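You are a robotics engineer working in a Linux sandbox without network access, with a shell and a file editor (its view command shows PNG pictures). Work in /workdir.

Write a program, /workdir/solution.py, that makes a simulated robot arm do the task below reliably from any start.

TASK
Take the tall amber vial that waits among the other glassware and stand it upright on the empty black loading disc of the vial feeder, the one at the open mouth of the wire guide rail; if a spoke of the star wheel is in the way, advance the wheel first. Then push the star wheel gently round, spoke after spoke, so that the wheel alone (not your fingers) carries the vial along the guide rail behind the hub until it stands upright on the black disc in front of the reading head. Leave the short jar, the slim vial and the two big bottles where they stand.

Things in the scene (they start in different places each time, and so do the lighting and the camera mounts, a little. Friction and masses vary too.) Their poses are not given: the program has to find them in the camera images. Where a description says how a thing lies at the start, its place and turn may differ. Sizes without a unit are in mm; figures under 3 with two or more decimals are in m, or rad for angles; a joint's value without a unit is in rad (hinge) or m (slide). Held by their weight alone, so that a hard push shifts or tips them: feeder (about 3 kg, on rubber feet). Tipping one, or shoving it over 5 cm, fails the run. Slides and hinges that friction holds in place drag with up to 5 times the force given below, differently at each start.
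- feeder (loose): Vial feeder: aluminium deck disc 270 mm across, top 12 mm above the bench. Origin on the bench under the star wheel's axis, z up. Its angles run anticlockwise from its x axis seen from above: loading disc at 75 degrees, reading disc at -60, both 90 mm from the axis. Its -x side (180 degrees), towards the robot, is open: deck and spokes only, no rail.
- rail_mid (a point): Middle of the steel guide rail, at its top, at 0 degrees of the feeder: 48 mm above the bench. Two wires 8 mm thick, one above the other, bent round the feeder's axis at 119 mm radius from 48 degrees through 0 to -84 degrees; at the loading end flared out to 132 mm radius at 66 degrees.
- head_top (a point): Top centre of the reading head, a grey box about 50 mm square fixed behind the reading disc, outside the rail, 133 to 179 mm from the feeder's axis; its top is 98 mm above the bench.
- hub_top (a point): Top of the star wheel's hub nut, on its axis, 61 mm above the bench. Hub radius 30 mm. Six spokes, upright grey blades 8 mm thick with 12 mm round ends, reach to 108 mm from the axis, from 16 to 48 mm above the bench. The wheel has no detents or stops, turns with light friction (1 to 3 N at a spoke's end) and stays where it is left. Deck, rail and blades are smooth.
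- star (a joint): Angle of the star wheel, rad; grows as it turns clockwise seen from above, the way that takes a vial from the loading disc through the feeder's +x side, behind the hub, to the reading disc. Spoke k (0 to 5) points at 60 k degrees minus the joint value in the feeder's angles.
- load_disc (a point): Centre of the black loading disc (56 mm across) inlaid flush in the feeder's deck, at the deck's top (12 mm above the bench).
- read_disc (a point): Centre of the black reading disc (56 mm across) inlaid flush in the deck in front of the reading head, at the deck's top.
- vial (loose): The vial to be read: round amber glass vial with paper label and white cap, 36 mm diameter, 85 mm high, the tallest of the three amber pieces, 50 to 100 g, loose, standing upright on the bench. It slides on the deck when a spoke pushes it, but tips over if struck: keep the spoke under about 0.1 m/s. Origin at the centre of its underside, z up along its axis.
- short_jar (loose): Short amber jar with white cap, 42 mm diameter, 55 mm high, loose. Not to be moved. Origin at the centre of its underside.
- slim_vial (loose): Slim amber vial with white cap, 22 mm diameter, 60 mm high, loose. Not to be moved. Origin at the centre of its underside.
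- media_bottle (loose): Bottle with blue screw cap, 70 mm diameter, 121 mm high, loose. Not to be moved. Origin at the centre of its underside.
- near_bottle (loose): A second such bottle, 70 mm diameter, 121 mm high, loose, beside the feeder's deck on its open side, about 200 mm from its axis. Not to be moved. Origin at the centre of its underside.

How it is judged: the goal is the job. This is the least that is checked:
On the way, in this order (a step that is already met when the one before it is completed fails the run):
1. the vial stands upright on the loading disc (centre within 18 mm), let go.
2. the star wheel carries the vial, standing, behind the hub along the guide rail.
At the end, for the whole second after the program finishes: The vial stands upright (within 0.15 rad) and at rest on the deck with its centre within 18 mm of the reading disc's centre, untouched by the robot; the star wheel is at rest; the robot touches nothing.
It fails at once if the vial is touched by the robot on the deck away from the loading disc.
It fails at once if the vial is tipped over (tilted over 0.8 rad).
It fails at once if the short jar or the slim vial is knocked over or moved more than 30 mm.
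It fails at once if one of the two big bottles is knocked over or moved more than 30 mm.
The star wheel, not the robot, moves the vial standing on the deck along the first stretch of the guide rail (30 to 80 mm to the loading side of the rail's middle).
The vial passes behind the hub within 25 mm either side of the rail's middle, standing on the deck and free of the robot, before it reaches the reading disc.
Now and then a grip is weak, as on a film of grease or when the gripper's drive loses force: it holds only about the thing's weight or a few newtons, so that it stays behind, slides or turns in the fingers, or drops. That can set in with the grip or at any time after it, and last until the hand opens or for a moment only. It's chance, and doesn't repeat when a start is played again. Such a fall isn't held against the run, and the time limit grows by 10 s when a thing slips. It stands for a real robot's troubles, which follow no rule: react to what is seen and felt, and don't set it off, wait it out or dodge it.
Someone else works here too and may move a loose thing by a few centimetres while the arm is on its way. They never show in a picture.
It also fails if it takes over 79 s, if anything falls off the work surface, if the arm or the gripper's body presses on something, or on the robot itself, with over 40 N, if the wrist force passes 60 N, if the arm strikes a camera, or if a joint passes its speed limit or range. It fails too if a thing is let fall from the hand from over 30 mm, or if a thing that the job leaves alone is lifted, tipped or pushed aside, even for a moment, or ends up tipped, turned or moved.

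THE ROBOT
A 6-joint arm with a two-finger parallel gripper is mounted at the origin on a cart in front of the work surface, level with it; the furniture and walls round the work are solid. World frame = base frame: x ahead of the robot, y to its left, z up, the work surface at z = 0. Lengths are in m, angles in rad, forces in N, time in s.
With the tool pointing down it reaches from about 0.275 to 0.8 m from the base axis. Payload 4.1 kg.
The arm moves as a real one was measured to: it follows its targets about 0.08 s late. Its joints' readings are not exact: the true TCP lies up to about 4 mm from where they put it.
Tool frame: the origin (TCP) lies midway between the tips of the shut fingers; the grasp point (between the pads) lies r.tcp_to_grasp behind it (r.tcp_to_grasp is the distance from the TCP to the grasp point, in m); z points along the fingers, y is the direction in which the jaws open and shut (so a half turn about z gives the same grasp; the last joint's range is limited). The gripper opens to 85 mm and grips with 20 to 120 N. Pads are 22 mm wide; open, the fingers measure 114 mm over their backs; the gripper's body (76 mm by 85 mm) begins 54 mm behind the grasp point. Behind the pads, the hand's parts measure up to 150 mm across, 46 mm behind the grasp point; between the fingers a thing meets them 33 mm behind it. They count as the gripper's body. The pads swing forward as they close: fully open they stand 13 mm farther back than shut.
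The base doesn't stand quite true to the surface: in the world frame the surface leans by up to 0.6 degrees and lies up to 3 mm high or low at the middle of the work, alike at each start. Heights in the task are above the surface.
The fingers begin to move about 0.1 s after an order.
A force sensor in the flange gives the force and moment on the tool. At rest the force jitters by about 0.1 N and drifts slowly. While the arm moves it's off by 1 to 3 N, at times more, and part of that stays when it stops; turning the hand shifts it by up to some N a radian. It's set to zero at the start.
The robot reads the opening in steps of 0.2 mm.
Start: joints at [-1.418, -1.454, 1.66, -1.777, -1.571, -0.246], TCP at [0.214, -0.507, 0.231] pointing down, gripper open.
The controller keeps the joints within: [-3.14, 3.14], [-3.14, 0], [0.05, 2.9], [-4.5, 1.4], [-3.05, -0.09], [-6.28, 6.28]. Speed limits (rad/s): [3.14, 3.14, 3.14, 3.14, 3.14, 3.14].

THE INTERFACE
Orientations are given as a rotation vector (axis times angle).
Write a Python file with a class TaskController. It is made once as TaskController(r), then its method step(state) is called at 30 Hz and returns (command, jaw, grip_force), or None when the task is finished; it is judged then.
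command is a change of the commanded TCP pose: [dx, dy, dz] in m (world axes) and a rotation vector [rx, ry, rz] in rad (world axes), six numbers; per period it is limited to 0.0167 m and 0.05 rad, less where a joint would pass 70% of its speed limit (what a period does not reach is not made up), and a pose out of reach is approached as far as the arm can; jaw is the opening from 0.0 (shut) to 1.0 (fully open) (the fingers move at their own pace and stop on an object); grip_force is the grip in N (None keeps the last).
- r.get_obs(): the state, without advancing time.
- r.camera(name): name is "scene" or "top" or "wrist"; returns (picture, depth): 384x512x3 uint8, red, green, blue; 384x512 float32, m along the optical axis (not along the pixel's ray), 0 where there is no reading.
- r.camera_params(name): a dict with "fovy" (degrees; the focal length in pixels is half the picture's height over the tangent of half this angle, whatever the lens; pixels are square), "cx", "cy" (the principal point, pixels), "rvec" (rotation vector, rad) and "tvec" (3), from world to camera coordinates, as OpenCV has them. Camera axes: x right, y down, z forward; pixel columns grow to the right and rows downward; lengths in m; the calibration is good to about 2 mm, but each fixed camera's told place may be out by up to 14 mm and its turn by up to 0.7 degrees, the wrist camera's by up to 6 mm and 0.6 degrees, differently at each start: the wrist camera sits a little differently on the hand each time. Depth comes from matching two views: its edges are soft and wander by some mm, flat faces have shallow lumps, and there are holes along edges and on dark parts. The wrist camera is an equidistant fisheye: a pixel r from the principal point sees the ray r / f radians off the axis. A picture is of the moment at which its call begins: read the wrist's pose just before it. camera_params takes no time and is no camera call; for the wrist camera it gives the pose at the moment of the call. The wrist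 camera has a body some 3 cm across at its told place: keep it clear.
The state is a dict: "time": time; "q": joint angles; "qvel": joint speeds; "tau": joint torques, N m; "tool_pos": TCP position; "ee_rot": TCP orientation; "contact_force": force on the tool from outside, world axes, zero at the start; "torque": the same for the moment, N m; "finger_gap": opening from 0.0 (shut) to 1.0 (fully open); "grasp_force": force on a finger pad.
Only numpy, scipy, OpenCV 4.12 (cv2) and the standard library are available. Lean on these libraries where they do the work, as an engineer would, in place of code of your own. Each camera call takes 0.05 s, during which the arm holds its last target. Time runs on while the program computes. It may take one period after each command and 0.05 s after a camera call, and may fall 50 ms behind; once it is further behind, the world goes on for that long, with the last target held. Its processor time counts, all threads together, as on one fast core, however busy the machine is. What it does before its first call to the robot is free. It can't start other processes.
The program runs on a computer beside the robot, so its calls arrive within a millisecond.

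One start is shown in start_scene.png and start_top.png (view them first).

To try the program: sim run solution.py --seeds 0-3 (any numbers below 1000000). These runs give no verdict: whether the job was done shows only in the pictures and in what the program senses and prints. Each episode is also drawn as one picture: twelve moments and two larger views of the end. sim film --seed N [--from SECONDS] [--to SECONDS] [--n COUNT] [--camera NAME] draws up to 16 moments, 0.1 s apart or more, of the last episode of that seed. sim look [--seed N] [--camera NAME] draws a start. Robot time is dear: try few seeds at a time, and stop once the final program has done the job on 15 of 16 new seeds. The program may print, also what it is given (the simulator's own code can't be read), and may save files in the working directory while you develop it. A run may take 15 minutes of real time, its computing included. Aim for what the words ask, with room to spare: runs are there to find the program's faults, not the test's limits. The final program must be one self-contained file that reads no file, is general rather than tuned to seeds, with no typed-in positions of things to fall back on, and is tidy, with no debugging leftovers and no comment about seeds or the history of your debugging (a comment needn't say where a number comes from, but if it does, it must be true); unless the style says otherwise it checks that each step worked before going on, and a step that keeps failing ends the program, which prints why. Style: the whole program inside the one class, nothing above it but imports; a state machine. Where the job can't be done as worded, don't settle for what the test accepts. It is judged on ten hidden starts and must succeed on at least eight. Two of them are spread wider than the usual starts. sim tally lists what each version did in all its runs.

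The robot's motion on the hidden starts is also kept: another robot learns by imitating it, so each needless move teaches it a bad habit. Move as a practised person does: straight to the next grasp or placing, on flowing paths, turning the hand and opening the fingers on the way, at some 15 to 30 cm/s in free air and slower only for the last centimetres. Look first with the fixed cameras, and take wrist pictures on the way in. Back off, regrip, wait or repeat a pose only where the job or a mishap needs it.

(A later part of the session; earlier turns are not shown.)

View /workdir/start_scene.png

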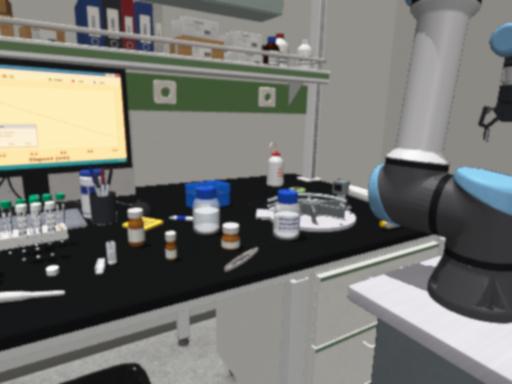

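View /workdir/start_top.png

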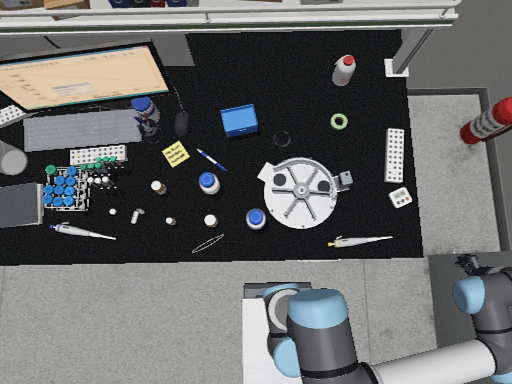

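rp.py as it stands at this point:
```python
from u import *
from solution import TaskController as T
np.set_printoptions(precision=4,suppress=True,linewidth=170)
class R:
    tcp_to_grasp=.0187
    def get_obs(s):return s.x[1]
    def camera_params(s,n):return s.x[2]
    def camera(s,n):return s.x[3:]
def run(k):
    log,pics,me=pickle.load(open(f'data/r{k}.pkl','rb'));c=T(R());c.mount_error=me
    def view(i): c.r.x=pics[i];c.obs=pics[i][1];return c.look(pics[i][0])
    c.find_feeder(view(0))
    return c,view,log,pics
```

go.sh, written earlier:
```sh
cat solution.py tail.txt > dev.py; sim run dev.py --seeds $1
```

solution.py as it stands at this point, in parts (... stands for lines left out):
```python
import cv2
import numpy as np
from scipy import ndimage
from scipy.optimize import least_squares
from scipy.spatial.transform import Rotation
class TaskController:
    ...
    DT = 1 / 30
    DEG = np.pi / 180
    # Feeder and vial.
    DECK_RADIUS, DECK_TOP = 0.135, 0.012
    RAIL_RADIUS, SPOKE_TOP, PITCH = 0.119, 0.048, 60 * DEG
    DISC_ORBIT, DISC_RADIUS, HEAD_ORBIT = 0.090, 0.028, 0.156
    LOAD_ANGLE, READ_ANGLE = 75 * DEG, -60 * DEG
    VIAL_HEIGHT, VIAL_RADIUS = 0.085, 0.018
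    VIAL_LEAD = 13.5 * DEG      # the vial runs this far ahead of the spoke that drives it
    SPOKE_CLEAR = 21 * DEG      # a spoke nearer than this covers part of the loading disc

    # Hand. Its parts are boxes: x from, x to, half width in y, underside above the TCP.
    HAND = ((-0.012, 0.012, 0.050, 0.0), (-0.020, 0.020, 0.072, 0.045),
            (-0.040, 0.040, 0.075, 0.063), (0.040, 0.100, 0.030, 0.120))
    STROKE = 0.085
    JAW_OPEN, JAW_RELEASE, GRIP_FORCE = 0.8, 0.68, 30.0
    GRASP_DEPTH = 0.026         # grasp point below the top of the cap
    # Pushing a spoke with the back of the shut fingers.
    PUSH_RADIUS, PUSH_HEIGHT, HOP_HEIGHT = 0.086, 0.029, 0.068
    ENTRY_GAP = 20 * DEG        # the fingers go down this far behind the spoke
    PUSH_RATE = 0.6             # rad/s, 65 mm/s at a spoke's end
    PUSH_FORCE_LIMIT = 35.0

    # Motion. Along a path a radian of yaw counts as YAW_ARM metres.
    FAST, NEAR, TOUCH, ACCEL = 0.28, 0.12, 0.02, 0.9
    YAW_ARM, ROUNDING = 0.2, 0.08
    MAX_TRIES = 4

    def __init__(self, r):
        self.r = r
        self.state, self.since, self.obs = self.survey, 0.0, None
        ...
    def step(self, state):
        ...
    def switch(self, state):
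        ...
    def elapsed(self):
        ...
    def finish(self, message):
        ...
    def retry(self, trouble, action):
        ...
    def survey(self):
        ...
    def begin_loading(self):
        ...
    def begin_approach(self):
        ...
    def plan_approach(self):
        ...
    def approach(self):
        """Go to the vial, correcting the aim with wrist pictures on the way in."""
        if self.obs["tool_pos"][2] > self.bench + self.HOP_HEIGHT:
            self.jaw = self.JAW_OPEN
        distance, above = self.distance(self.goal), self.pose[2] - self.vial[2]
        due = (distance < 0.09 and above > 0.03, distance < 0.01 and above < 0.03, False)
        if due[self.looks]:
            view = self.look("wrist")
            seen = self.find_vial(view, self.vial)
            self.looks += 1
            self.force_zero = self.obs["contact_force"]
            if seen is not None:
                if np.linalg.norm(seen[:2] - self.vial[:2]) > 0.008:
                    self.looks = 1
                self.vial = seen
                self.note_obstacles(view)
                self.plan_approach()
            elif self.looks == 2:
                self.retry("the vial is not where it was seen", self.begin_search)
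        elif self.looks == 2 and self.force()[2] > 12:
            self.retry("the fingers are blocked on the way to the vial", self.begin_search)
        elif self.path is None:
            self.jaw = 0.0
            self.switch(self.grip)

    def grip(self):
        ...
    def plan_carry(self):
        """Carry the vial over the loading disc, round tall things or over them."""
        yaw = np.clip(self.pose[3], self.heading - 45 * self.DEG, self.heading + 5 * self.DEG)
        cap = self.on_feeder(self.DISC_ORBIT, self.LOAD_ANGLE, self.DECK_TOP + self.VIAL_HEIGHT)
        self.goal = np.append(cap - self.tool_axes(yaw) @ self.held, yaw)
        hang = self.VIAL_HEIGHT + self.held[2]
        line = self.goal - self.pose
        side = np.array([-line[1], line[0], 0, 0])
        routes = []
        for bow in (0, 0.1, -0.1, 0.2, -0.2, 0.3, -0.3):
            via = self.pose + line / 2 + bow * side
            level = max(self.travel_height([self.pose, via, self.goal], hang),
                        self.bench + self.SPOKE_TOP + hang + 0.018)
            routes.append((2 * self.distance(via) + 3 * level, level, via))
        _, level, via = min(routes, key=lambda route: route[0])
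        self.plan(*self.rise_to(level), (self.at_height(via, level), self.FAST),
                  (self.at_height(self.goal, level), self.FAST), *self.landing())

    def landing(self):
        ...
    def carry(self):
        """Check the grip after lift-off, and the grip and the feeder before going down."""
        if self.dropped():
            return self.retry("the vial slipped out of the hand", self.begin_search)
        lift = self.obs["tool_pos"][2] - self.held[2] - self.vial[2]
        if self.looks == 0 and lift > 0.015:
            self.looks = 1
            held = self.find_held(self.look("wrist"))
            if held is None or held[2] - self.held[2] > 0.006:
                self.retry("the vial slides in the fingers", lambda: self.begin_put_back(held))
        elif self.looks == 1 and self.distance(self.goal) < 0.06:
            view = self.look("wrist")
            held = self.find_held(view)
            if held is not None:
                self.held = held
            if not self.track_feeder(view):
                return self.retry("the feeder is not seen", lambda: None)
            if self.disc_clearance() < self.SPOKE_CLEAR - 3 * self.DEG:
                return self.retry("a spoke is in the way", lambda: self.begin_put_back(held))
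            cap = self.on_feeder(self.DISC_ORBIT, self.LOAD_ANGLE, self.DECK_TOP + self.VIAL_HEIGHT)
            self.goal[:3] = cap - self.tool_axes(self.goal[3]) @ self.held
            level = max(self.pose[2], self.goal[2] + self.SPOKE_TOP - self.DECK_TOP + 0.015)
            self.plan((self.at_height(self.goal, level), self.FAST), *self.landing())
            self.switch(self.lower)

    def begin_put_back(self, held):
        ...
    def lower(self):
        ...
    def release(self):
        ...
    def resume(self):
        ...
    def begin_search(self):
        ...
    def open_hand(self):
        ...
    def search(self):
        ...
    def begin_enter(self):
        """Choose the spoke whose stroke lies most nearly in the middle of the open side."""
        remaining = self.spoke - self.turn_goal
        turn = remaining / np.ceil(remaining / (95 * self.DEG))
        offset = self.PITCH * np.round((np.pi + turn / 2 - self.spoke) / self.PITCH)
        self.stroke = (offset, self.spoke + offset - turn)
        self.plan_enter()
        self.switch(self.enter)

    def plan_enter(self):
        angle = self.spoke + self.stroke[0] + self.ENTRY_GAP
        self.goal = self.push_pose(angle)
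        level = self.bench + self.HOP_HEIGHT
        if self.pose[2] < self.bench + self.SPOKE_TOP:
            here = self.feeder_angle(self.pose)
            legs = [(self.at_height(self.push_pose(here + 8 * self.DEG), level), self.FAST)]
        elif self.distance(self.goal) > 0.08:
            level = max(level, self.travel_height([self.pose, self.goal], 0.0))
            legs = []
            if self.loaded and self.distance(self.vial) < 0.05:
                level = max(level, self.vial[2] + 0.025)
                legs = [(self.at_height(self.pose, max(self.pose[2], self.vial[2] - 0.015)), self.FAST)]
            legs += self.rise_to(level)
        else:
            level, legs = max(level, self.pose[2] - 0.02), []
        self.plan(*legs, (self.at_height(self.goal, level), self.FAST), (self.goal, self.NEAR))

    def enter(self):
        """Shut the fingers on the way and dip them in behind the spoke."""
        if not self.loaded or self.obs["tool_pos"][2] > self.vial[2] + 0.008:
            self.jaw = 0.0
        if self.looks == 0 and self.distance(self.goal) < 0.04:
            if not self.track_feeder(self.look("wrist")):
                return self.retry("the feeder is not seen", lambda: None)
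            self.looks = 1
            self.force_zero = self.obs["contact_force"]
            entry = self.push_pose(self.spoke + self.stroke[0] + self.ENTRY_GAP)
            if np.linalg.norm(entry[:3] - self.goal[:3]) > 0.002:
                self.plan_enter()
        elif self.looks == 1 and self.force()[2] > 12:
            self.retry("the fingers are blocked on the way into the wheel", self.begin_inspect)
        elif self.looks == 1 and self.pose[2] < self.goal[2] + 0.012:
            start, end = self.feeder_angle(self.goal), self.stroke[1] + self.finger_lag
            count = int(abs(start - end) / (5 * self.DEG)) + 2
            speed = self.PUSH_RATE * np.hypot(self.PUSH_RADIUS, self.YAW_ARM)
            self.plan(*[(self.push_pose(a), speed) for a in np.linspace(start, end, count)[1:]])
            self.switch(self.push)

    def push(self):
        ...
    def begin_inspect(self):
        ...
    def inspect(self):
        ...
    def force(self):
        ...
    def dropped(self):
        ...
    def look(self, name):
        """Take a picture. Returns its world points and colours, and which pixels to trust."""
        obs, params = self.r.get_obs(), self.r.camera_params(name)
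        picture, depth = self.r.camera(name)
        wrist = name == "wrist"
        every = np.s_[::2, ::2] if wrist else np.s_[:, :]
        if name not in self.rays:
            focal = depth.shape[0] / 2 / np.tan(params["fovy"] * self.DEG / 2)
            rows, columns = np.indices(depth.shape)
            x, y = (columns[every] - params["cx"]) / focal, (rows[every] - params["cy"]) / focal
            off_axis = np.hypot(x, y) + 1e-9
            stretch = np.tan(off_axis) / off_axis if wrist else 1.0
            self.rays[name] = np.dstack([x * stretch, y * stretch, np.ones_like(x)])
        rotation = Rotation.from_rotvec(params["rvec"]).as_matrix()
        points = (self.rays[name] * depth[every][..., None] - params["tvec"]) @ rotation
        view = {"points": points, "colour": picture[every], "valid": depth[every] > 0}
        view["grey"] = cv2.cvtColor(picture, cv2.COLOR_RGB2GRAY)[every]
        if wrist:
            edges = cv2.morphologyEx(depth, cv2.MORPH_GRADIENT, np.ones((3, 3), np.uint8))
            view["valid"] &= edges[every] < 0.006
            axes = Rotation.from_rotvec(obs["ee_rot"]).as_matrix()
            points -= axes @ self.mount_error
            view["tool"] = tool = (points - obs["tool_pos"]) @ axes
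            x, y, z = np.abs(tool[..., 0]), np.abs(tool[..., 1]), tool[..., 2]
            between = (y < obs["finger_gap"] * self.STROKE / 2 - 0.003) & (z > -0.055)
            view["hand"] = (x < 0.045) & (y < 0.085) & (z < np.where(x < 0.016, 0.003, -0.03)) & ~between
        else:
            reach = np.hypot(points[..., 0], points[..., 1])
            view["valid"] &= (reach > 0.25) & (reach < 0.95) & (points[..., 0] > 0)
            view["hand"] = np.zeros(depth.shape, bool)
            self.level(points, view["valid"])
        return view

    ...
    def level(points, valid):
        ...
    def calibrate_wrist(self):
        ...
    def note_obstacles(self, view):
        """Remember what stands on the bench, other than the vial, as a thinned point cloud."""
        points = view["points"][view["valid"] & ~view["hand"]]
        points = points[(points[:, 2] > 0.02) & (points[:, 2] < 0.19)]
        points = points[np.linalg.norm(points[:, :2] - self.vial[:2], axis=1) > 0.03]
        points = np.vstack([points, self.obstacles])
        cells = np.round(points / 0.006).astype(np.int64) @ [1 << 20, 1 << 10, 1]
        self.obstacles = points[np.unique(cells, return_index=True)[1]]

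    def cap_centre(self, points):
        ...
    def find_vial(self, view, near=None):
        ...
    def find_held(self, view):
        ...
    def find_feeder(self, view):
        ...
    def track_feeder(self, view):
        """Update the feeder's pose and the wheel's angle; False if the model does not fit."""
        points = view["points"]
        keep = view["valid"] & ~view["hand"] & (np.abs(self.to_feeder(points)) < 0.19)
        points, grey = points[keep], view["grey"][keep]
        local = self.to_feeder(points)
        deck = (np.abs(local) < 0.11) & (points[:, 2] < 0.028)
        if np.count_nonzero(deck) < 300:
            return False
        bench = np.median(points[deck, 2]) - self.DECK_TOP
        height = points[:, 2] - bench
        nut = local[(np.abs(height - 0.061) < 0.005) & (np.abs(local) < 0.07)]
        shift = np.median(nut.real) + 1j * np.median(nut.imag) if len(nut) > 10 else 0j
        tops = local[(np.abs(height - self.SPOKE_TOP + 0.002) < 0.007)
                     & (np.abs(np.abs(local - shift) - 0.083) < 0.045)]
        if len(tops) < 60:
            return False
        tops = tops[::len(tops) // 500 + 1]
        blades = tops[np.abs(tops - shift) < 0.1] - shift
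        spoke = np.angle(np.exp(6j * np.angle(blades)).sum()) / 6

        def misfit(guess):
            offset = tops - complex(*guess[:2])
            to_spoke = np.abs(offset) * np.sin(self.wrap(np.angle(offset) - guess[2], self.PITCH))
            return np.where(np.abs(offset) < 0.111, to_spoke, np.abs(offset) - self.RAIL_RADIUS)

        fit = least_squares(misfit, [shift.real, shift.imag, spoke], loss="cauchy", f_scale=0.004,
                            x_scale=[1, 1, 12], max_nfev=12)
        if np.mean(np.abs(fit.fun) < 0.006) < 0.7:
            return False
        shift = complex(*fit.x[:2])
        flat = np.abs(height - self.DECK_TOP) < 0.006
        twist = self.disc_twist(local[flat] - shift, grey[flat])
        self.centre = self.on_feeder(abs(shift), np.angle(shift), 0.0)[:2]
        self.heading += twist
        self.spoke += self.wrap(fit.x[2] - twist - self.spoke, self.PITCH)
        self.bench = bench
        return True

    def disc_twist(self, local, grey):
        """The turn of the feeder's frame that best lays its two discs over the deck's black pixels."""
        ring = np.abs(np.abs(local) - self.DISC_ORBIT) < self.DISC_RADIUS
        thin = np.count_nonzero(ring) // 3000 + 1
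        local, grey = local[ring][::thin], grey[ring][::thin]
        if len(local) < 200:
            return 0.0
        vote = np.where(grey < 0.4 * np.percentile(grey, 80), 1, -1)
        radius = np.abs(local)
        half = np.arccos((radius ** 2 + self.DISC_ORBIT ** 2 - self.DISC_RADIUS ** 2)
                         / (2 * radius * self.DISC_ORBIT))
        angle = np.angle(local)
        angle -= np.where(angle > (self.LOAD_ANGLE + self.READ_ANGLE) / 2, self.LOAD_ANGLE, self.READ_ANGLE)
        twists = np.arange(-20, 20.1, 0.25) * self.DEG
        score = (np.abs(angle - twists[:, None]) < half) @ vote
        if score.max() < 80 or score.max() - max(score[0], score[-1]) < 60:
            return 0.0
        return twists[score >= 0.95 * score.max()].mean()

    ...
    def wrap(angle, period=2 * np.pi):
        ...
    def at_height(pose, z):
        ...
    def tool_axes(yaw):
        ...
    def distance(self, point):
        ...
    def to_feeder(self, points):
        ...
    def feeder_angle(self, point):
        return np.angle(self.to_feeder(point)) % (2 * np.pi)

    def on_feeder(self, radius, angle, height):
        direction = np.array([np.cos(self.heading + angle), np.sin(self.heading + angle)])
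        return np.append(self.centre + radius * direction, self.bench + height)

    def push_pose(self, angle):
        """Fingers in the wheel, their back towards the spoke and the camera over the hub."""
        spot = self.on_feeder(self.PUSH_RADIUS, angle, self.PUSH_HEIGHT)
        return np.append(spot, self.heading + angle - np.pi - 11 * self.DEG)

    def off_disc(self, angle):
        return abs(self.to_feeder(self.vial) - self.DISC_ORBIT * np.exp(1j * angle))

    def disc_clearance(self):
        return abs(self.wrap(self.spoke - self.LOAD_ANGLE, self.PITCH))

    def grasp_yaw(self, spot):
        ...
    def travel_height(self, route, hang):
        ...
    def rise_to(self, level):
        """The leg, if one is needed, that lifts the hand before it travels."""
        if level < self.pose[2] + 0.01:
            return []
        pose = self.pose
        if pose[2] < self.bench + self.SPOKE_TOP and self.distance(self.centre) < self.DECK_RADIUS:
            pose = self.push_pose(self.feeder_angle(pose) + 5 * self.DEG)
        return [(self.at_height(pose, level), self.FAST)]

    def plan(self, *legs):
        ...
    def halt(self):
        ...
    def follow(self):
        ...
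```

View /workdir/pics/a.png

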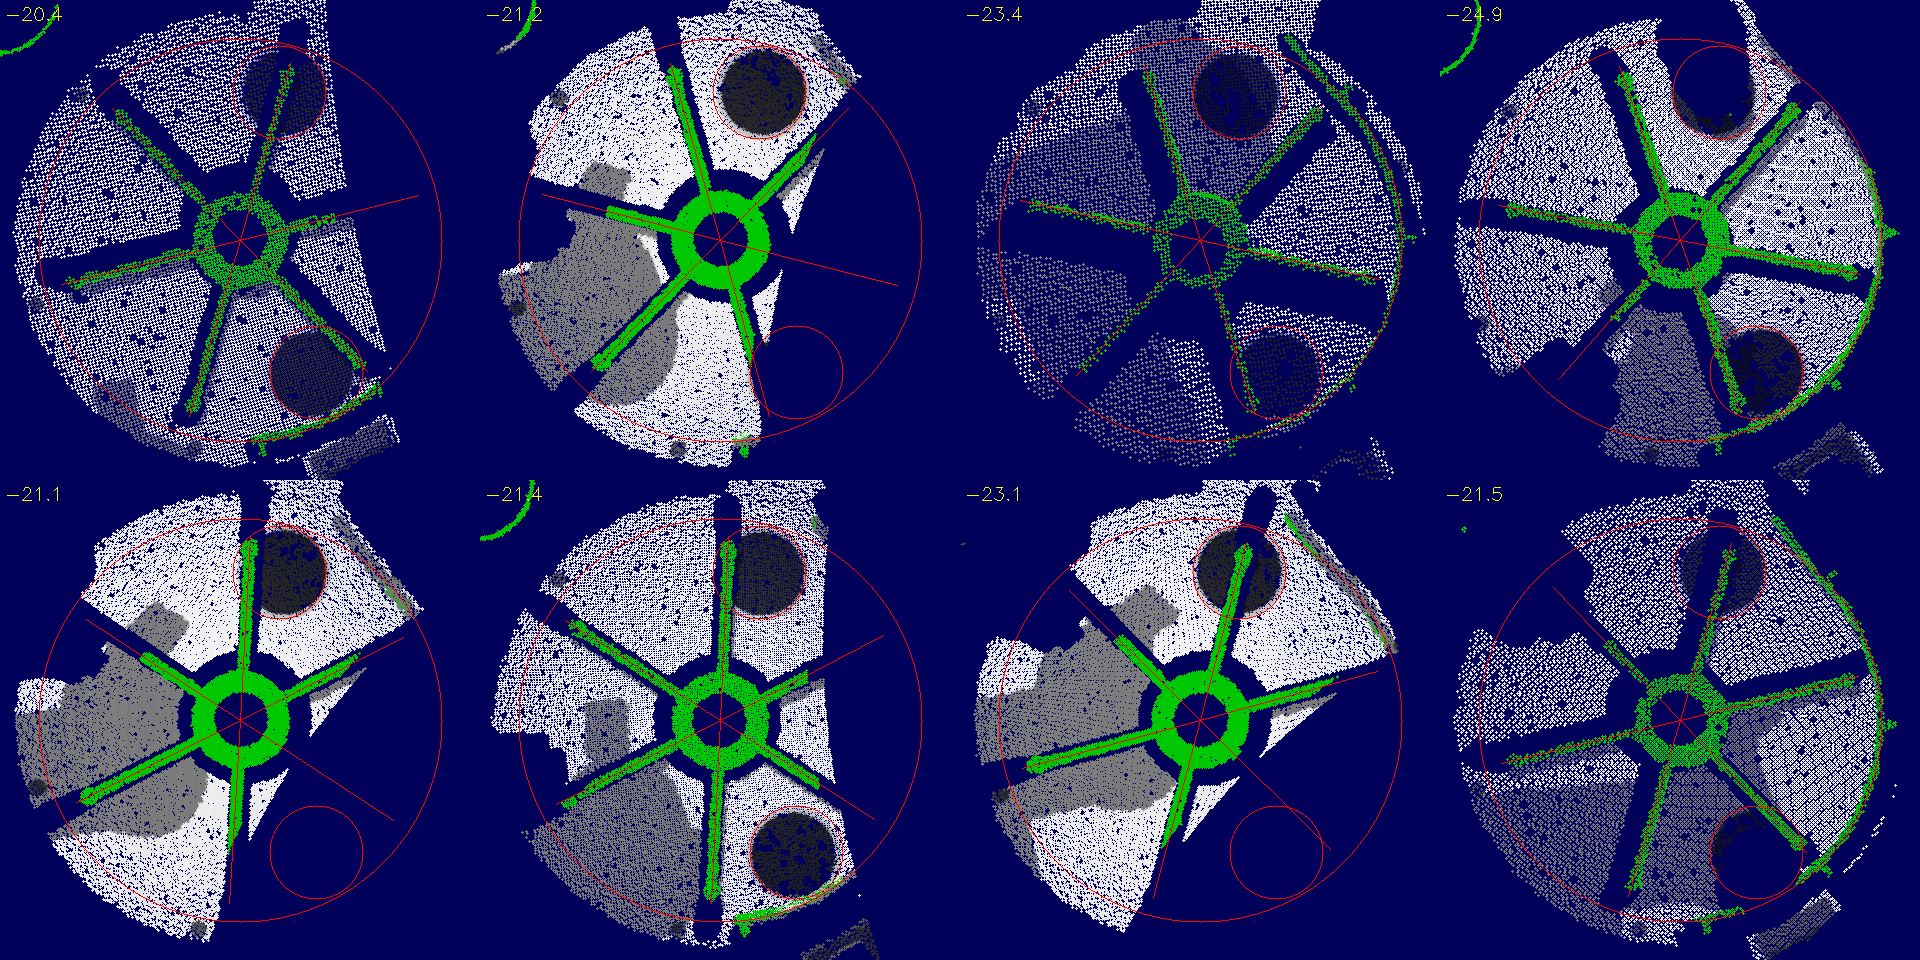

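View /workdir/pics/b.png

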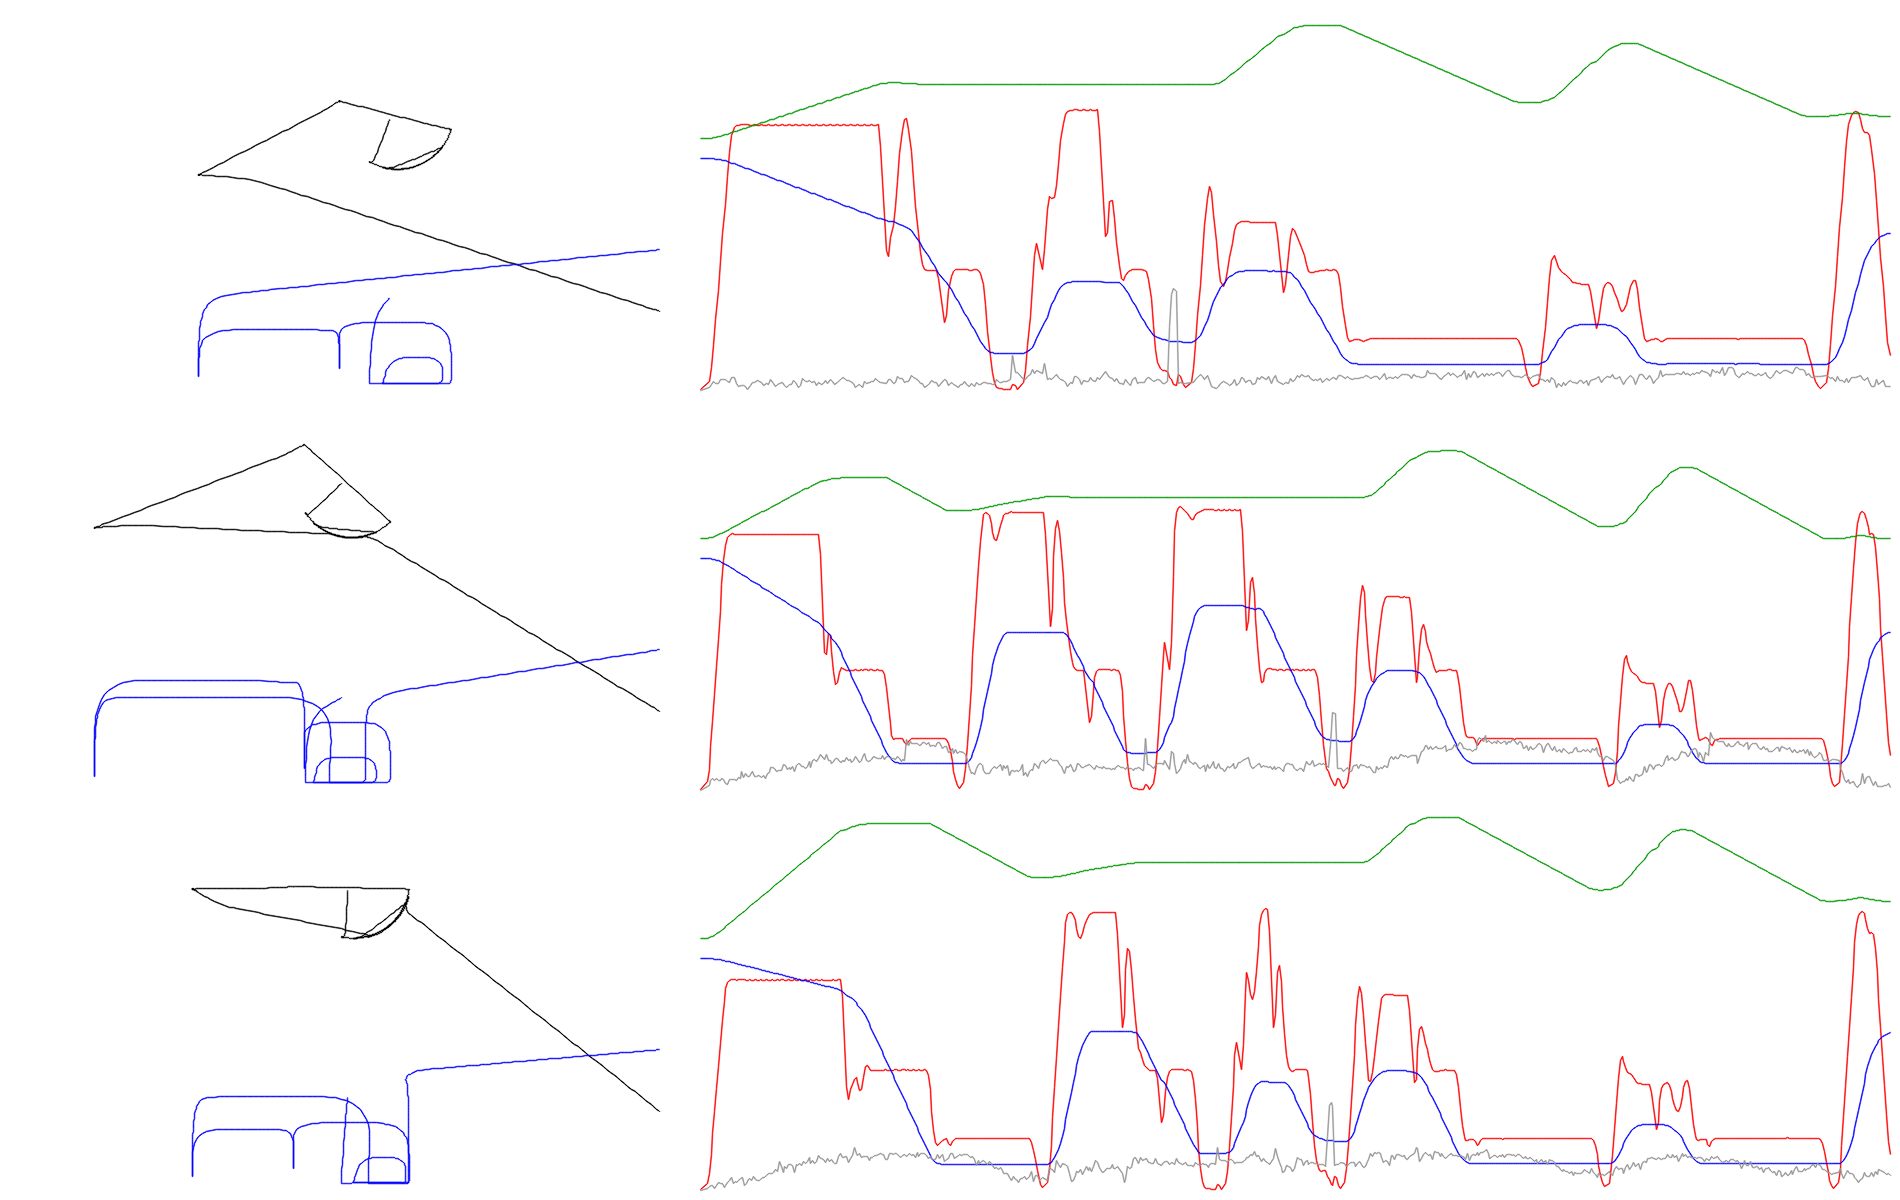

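```bash
cd /workdir; cat > ed.py <<'E'
s=open('solution.py').read()
def R(a,b):
    global s
    assert a in s,a
    s=s.replace(a,b); open('solution.py','w').write(s)
E
python3 - <<'E'
from ed import R
R('''        ring = np.abs(np.abs(local) - self.DISC_ORBIT) < self.DISC_RADIUS
''','''        black = self.DISC_RADIUS - 0.0025       # each disc has a lighter rim
        ring = np.abs(np.abs(local) - self.DISC_ORBIT) < black
''')
R('''self.DISC_RADIUS ** 2)
                         / (2''','''black ** 2) / (2''')
R('0.95 * score.max()','0.98 * score.max()')
R('''        tops = local[(np.abs(height - self.SPOKE_TOP + 0.002) < 0.007)
                     & (np.abs(np.abs(local - shift) - 0.083) < 0.045)]
        if len(tops) < 60:
            return False
''','''        raised = ((np.abs(height - self.SPOKE_TOP + 0.002) < 0.007)
                  & (np.abs(np.abs(local - shift) - 0.083) < 0.045))
        if np.count_nonzero(raised) < 60:
            return False
        tops = local[raised & (height > np.median(height[raised]) - 0.0015)]
''')
R("SPOKE_CLEAR = 21 * DEG      # a spoke nearer than this covers part of the loading disc","SPOKE_CLEAR = 20 * DEG      # a spoke nearer than this covers part of the loading disc")
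R('cap = self.on_feeder(self.DISC_ORBIT, self.LOAD_ANGLE, self.DECK_TOP + self.VIAL_HEIGHT)\n        self.goal = np.append(cap - self.tool_axes(yaw) @ self.held, yaw)','self.goal = self.load_pose(yaw)')
R('cap = self.on_feeder(self.DISC_ORBIT, self.LOAD_ANGLE, self.DECK_TOP + self.VIAL_HEIGHT)\n            self.goal[:3] = cap - self.tool_axes(self.goal[3]) @ self.held','self.goal = self.load_pose(self.goal[3])')
R('''    def push_pose(self''','''    def load_pose(self, yaw):
        """The held vial on the loading disc, a little off centre if a spoke is close."""
        middle = self.wrap(self.spoke + self.PITCH / 2 - self.LOAD_ANGLE, self.PITCH)
        angle = self.LOAD_ANGLE + 0.25 * middle
        cap = self.on_feeder(self.DISC_ORBIT, angle, self.DECK_TOP + self.VIAL_HEIGHT)
        return np.append(cap - self.tool_axes(yaw) @ self.held, yaw)

    def push_pose(self''')
R('0.28, 0.12, 0.02, 0.9','0.28, 0.15, 0.015, 0.9')
R('''        points = points[(points[:, 2] > 0.02) & (points[:, 2] < 0.19)]
        points = points[np.linalg.norm(points[:, :2] - self.vial[:2], axis=1) > 0.03]
        points = np.vstack([points, self.obstacles])
        cells = np.round(points / 0.006).astype(np.int64) @ [1 << 20, 1 << 10, 1]
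        self.obstacles = points[np.unique(cells, return_index=True)[1]]
''','''        bare = self.cells(points[np.abs(points[:, 2]) < 0.008] * [1, 1, 0])
        still_there = self.obstacles[~np.isin(self.cells(self.obstacles * [1, 1, 0]), bare)]
        points = points[(points[:, 2] > 0.02) & (points[:, 2] < 0.19)]
        points = np.vstack([points, still_there])
        points = points[np.linalg.norm(points[:, :2] - self.vial[:2], axis=1) > 0.027]
        self.obstacles = points[np.unique(self.cells(points), return_index=True)[1]]

    @staticmethod
    def cells(points):
        """One number for each 6 mm cube of space."""
        return np.round(points / 0.006).astype(np.int64) @ [1 << 20, 1 << 10, 1]
''')
R('view["hand"] = np.zeros(depth.shape, bool)','view["hand"] = (np.hypot(*(points - obs["tool_pos"]).T[:2]).T < 0.15) & (points[..., 2] > 0.13)')
R('''        self.plan_enter()
        self.switch(self.enter)
''','''        self.plan_enter()
        self.switch(self.enter)
        if self.in_wheel():
            self.looks = 1      # the picture that ended the last stroke is still good
''')
R('''        if self.pose[2] < self.bench + self.SPOKE_TOP:
            here = self.feeder_angle(self.pose)
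            legs = [(self.at_height(self.push_pose(here + 8 * self.DEG), level), self.FAST)]
''','''        if self.in_wheel():
            legs = self.rise_to(level)
''')
R('''        pose = self.pose
        if pose[2] < self.bench + self.SPOKE_TOP and self.distance(self.centre) < self.DECK_RADIUS:
            pose = self.push_pose(self.feeder_angle(pose) + 5 * self.DEG)
''','''        pose = self.pose
        if self.in_wheel():     # ease off the spoke while rising
            pose = self.push_pose(self.feeder_angle(pose) + 6 * self.DEG)
''')
R('''    def off_disc(self''','''    def in_wheel(self):
        low = self.pose[2] < self.bench + self.SPOKE_TOP
        return low and self.jaw == 0.0 and self.distance(self.centre) < self.DECK_RADIUS

    def off_disc(self''')
R('''            self.looks = 1
            self.force_zero = self.obs["contact_force"]
            entry''','''            self.looks = 1
            entry''')
R('''            self.jaw = 0.0
        if self.looks == 0 and self.distance(self.goal) < 0.04:''','''            self.jaw = 0.0
        if self.distance(self.goal) > 0.02 or self.pose[2] > self.bench + self.HOP_HEIGHT:
            self.force_zero = self.obs["contact_force"]
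        if self.looks == 0 and self.distance(self.goal) < 0.05:''')
E
python3 - <<'E'
from rp import *
for k in (2,3,4):
  c,view,log,pics=run(k)
  v=view(0);c.vial=c.find_vial(v);c.note_obstacles(v);print(c.travel_height([log[0][1],np.array([.537,-.098,0,0])],0))
  for i in (2,3,8,10,11,12,13,14):
    print(c.track_feeder(view(i)),c.centre,np.degrees(c.heading).round(1),end='|')
  print()
E
sh go.sh 4-9 | grep -v '>' | cut -c1-220
```

```text
0.07606524976366712
True [ 0.5663 -0.0334] -22.0|True [ 0.5665 -0.0336] -22.5|True [ 0.5676 -0.0312] -23.1|True [ 0.5666 -0.0328] -23.2|True [ 0.5663 -0.0336] -22.2|True [ 0.5667 -0.0334] -22.4|True [ 0.5669 -0.0332] -22.9|True [ 0.568  -0.0333] -22.5|
0.06708789744024928
True [ 0.5651 -0.0378] 19.4|True [ 0.5657 -0.037 ] 20.1|True [ 0.5656 -0.0346] 19.5|True [ 0.5658 -0.0365] 20.0|True [ 0.5656 -0.0365] 21.0|True [ 0.566  -0.0367] 20.5|True [ 0.5654 -0.0367] 20.1|True [ 0.5659 -0.0367] 21.4|
0.12056726762954058
True [ 0.5363 -0.031 ] -19.0|True [ 0.5357 -0.0301] -19.7|True [ 0.5365 -0.0276] -20.2|True [ 0.5369 -0.0297] -20.3|True [ 0.5355 -0.0298] -19.0|True [ 0.5364 -0.0299] -18.7|True [ 0.5358 -0.0294] -19.8|True [ 0.5359 -0.03  ] -19.2|
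seed 4: ran (25.42 s)
  peaks (forces smoothed over 0.04 s; joint_speed as a share of its limit): {'wrist_N': 14.05, 'joint_speed': 0.45}
  printed:
    0.00   feeder True [ 0.5651 -0.121 ] hd -20.1 sp -10.0 lag 11.0 bench 0.0007
    0.00   vial [0.578  0.4063 0.0839]
    3.57   vial [0.5876 0.4001 0.0798]
    4.58   vial [0.5889 0.4016 0.0799]
    5.63   held [ 0.0005  0.0001 -0.0446]
    5.95   held [ 0.0004 -0.0001 -0.0446]
    7.67   held [ 0.0008 -0.0002 -0.0446]
    7.67   feeder True [ 0.5764 -0.1265] hd -20.2 sp -10.1 lag 11.0 bench -0.0030
    9.02   vial [ 0.6269 -0.0515  0.0931]
    10.23   feeder True [ 0.575  -0.1284] hd -19.7 sp 109.5 lag 11.0 bench -0.0036
    13.78   feeder True [ 0.5745 -0.1286] hd -19.0 sp 30.5 lag 11.0 bench -0.0034
    18.30   feeder True [ 0.575  -0.1282] hd -19.8 sp -45.1 lag 11.5 bench -0.0034
    19.32   feeder True [ 0.5756 -0.1284] hd -18.5 sp -46.1 lag 11.5 bench -0.0033
    19.32   vial [ 0.6651 -0.1587  0.093 ]
    Trying again: the vial stopped short of the reading disc.
    19.93   feeder True [ 0.5752 -0.1287] hd -18.8 sp -45.9 lag 11.5 bench -0.0035
    23.05   feeder True [ 0.5749 -0.1282] hd -20.2 sp -104.1 lag 11.5 bench -0.0034
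    24.07   feeder True [ 0.5752 -0.1288] hd -18.7 sp -105.6 lag 11.4 bench -0.0033
    24.07   vial [ 0.5958 -0.2201  0.0933]
    Done: the vial stands 4 mm from the reading disc's centre.
    data/r6.pkl
seed 5: ran (26.82 s)
  peaks (forces smoothed over 0.04 s; joint_speed as a share of its limit): {'wrist_N': 10.42, 'joint_speed': 0.47}
  printed:
    0.00   feeder True [ 0.561  -0.1244] hd -10.4 sp -2.4 lag 11.0 bench 0.0009
    0.00   vial [0.5902 0.272  0.084 ]
    1.93   feeder True [ 0.562  -0.1308] hd -9.9 sp -3.3 lag 11.0 bench -0.0030
    3.38   feeder True [ 0.5619 -0.1291] hd -10.7 sp -13.4 lag 11.0 bench -0.0026
    5.10   vial [0.5929 0.2693 0.0804]
    6.02   vial [0.5922 0.2713 0.0807]
    7.13   held [-0.0003 -0.0001 -0.0446]
    7.42   held [-0.0002  0.     -0.0445]
    8.60   held [-0.      0.     -0.0446]
    8.60   feeder True [ 0.5628 -0.1265] hd -10.3 sp -13.6 lag 11.6 bench -0.0019
    10.15   vial [ 0.6015 -0.0445  0.0938]
    11.63   feeder True [ 0.563  -0.1282] hd -11.3 sp 107.2 lag 11.6 bench -0.0028
    15.25   feeder True [ 0.5613 -0.1289] hd -10.4 sp 28.7 lag 11.6 bench -0.0026
    19.67   feeder True [ 0.5616 -0.1283] hd -11.4 sp -44.7 lag 11.4 bench -0.0026
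    20.68   feeder True [ 0.5625 -0.1284] hd -10.2 sp -45.6 lag 11.4 bench -0.0024
    20.68   vial [ 0.656  -0.1441  0.0935]
    Trying again: the vial stopped short of the reading disc.
    21.30   feeder True [ 0.5627 -0.129 ] hd -9.9 sp -45.9 lag 11.4 bench -0.0027
    24.45   feeder True [ 0.5616 -0.1284] hd -11.0 sp -105.2 lag 11.4 bench -0.0026
    25.47   feeder True [ 0.5623 -0.129 ] hd -10.2 sp -105.7 lag 11.5 bench -0.0025
    25.47   vial [ 0.5968 -0.2162  0.0943]
    Done: the vial stands 5 mm from the reading disc's centre.
    data/r7.pkl
seed 6: ran (25.42 s)
  peaks (forces smoothed over 0.04 s; joint_speed as a share of its limit): {'wrist_N': 13.03, 'joint_speed': 0.45}
  printed:
    0.00   feeder True [ 0.5548 -0.1068] hd -6.0 sp -19.1 lag 11.0 bench 0.0013
    0.00   vial [0.3833 0.3574 0.0864]
    3.27   vial [0.3871 0.3594 0.0815]
    3.98   vial [0.3873 0.361  0.0819]
    6.10   held [ 0.0006  0.0004 -0.0448]
    6.38   held [ 0.0002 -0.0004 -0.0448]
    7.97   held [-0.0001 -0.0006 -0.0447]
    7.97   feeder True [ 0.5535 -0.1063] hd -6.0 sp -20.3 lag 11.0 bench -0.0024
    9.32   vial [ 0.5887 -0.0234  0.0946]
    10.47   feeder True [ 0.5536 -0.1077] hd -6.1 sp 100.1 lag 11.0 bench -0.0026
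    13.88   feeder True [ 0.5535 -0.1079] hd -5.6 sp 25.8 lag 11.0 bench -0.0022
    18.27   feeder True [ 0.5533 -0.108 ] hd -6.5 sp -45.1 lag 11.6 bench -0.0022
    19.28   feeder True [ 0.5541 -0.1077] hd -5.0 sp -46.5 lag 11.4 bench -0.0025
    19.28   vial [ 0.6486 -0.1167  0.0939]
    Trying again: the vial stopped short of the reading disc.
    19.90   feeder True [ 0.5538 -0.1079] hd -5.5 sp -45.9 lag 11.4 bench -0.0026
    23.05   feeder True [ 0.5535 -0.1078] hd -6.1 sp -105.4 lag 11.4 bench -0.0022
    24.07   feeder True [ 0.5539 -0.108 ] hd -5.5 sp -106.0 lag 11.6 bench -0.0026
    24.07   vial [ 0.5947 -0.1935  0.0942]
    Done: the vial stands 5 mm from the reading disc's centre.
    data/r5.pkl
seed 7: ran (26.12 s)
  peaks (forces smoothed over 0.04 s; joint_speed as a share of its limit): {'wrist_N': 16.12, 'joint_speed': 0.45}
  printed:
    0.00   feeder True [ 0.5446 -0.1587] hd -13.0 sp 11.5 lag 11.0 bench 0.0010
    0.00   vial [0.4691 0.2284 0.0857]
    1.87   feeder True [ 0.5364 -0.1647] hd -12.4 sp 10.9 lag 11.0 bench -0.0026
    3.62   feeder True [ 0.5372 -0.1642] hd -12.8 sp -14.2 lag 11.0 bench -0.0019
    5.23   vial [0.4662 0.2242 0.0816]
    5.88   vial [0.4668 0.2254 0.0821]
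    6.97   held [ 0.0005 -0.0002 -0.0447]
    7.25   held [ 0.0005 -0.0002 -0.0448]
    8.43   held [ 0.0003 -0.     -0.0447]
    8.43   feeder True [ 0.5377 -0.1629] hd -13.3 sp -14.1 lag 11.4 bench -0.0014
    9.78   vial [ 0.5811 -0.0836  0.095 ]
    11.00   feeder True [ 0.5372 -0.1641] hd -12.9 sp 105.6 lag 11.4 bench -0.0022
    14.52   feeder True [ 0.5373 -0.1641] hd -12.0 sp 29.2 lag 11.4 bench -0.0019
    18.97   feeder True [ 0.5373 -0.164 ] hd -13.1 sp -44.9 lag 11.5 bench -0.0019
    19.98   feeder True [ 0.5374 -0.1639] hd -12.3 sp -45.6 lag 11.5 bench -0.0019
    19.98   vial [ 0.6301 -0.1832  0.0939]
    Trying again: the vial stopped short of the reading disc.
    20.60   feeder True [ 0.5368 -0.1644] hd -12.5 sp -45.3 lag 11.5 bench -0.0022
    23.75   feeder True [ 0.5374 -0.1639] hd -13.0 sp -104.7 lag 11.5 bench -0.0018
    24.77   feeder True [ 0.5369 -0.1644] hd -12.3 sp -105.3 lag 11.3 bench -0.0020
    24.77   vial [ 0.5684 -0.2532  0.0946]
    Done: the vial stands 5 mm from the reading disc's centre.
    data/r8.pkl
seed 8: ran (25.27 s)
  peaks (forces smoothed over 0.04 s; joint_speed as a share of its limit): {'wrist_N': 12.85, 'joint_speed': 0.46}; upsets: ['vial was moved 16 mm at 3.7 s']
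  printed:
    0.00   feeder True [ 0.541  -0.0048] hd 11.7 sp -21.4 lag 11.0 bench 0.0016
    0.00   vial [0.5884 0.389  0.084 ]
    3.53   vial [0.5901 0.3937 0.0801]
    4.22   vial [0.5991 0.4085 0.081 ]
    5.30   vial [0.5991 0.4078 0.0813]
    6.35   held [ 0.0003 -0.0006 -0.0446]
    6.63   held [-0.0001 -0.0004 -0.0446]
    7.82   held [ 0.0002 -0.0007 -0.0447]
    7.82   feeder True [ 0.5398 -0.0009] hd 12.3 sp -22.3 lag 11.0 bench -0.0011
    9.20   vial [0.5473 0.0883 0.0946]
    10.42   feeder True [ 0.5413 -0.0028] hd 12.5 sp 97.5 lag 11.0 bench -0.0027
    13.80   feeder True [ 0.54   -0.0032] hd 12.7 sp 24.8 lag 11.0 bench -0.0022
    18.12   feeder True [ 0.5399 -0.0029] hd 12.3 sp -45.6 lag 11.5 bench -0.0022
    19.13   feeder True [ 0.5398 -0.0033] hd 13.3 sp -46.4 lag 11.4 bench -0.0024
    19.13   vial [0.6328 0.0188 0.0934]
    Trying again: the vial stopped short of the reading disc.
    19.75   feeder True [ 0.5404 -0.0036] hd 13.2 sp -46.3 lag 11.4 bench -0.0027
    22.90   feeder True [ 0.5399 -0.0029] hd 11.8 sp -104.4 lag 11.4 bench -0.0022
    23.92   feeder True [ 0.54   -0.0033] hd 13.2 sp -105.6 lag 11.5 bench -0.0025
    23.92   vial [ 0.6063 -0.07    0.0945]
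    Done: the vial stands 5 mm from the reading disc's centre.
    data/r9.pkl
seed 9: ran (27.15 s)
  peaks (forces smoothed over 0.04 s; joint_speed as a share of its limit): {'wrist_N': 15.74, 'joint_speed': 0.46}; upsets: ['vial was moved 22 mm at 6.0 s']
  printed:
    0.00   feeder True [ 0.5346 -0.0104] hd 11.1 sp 6.5 lag 11.0 bench 0.0008
    0.00   vial [0.5566 0.3973 0.0847]
    2.27   feeder True [ 0.5204 -0.0223] hd 13.6 sp 3.7 lag 11.0 bench -0.0027
    3.98   feeder True [ 0.5194 -0.0217] hd 12.7 sp -13.7 lag 11.0 bench -0.0023
    6.00   vial [0.5264 0.3773 0.0809]
    6.88   vial [0.5259 0.3782 0.0809]
    7.97   held [-0.0001  0.0001 -0.0447]
    8.25   held [-0.0006 -0.0005 -0.0447]
    9.40   held [-0.0004 -0.0001 -0.0447]
    9.40   feeder True [ 0.5201 -0.019 ] hd 11.1 sp -12.3 lag 11.5 bench -0.0021
    10.82   vial [0.5255 0.0708 0.094 ]
    12.00   feeder True [ 0.5204 -0.0205] hd 11.8 sp 107.1 lag 11.5 bench -0.0027
    15.52   feeder True [ 0.5192 -0.0214] hd 13.1 sp 29.0 lag 11.5 bench -0.0023
    19.97   feeder True [ 0.5192 -0.021 ] hd 12.1 sp -44.7 lag 11.6 bench -0.0022
    20.98   feeder True [ 0.5201 -0.022 ] hd 13.2 sp -45.6 lag 11.4 bench -0.0026
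    20.98   vial [0.6119 0.0008 0.0938]
    Trying again: the vial stopped short of the reading disc.
    21.60   feeder True [ 0.5206 -0.0217] hd 12.8 sp -45.3 lag 11.4 bench -0.0027
    24.78   feeder True [ 0.5193 -0.021 ] hd 11.9 sp -105.3 lag 11.4 bench -0.0022
    25.80   feeder True [ 0.5203 -0.0223] hd 12.9 sp -105.9 lag 11.7 bench -0.0027
    25.80   vial [ 0.5857 -0.0896  0.0947]
    Done: the vial stands 4 mm from the reading disc's centre.
    data/r10.pkl
seed 4 drawn, picture: /workdir/pics/film_23_4.png
seed 5 drawn, picture: /workdir/pics/film_23_5.png
seed 6 drawn, picture: /workdir/pics/film_23_6.png
seed 7 drawn, picture: /workdir/pics/film_23_7.png
seed 8 drawn, picture: /workdir/pics/film_23_8.png
seed 9 drawn, picture: /workdir/pics/film_23_9.png
6 run
```

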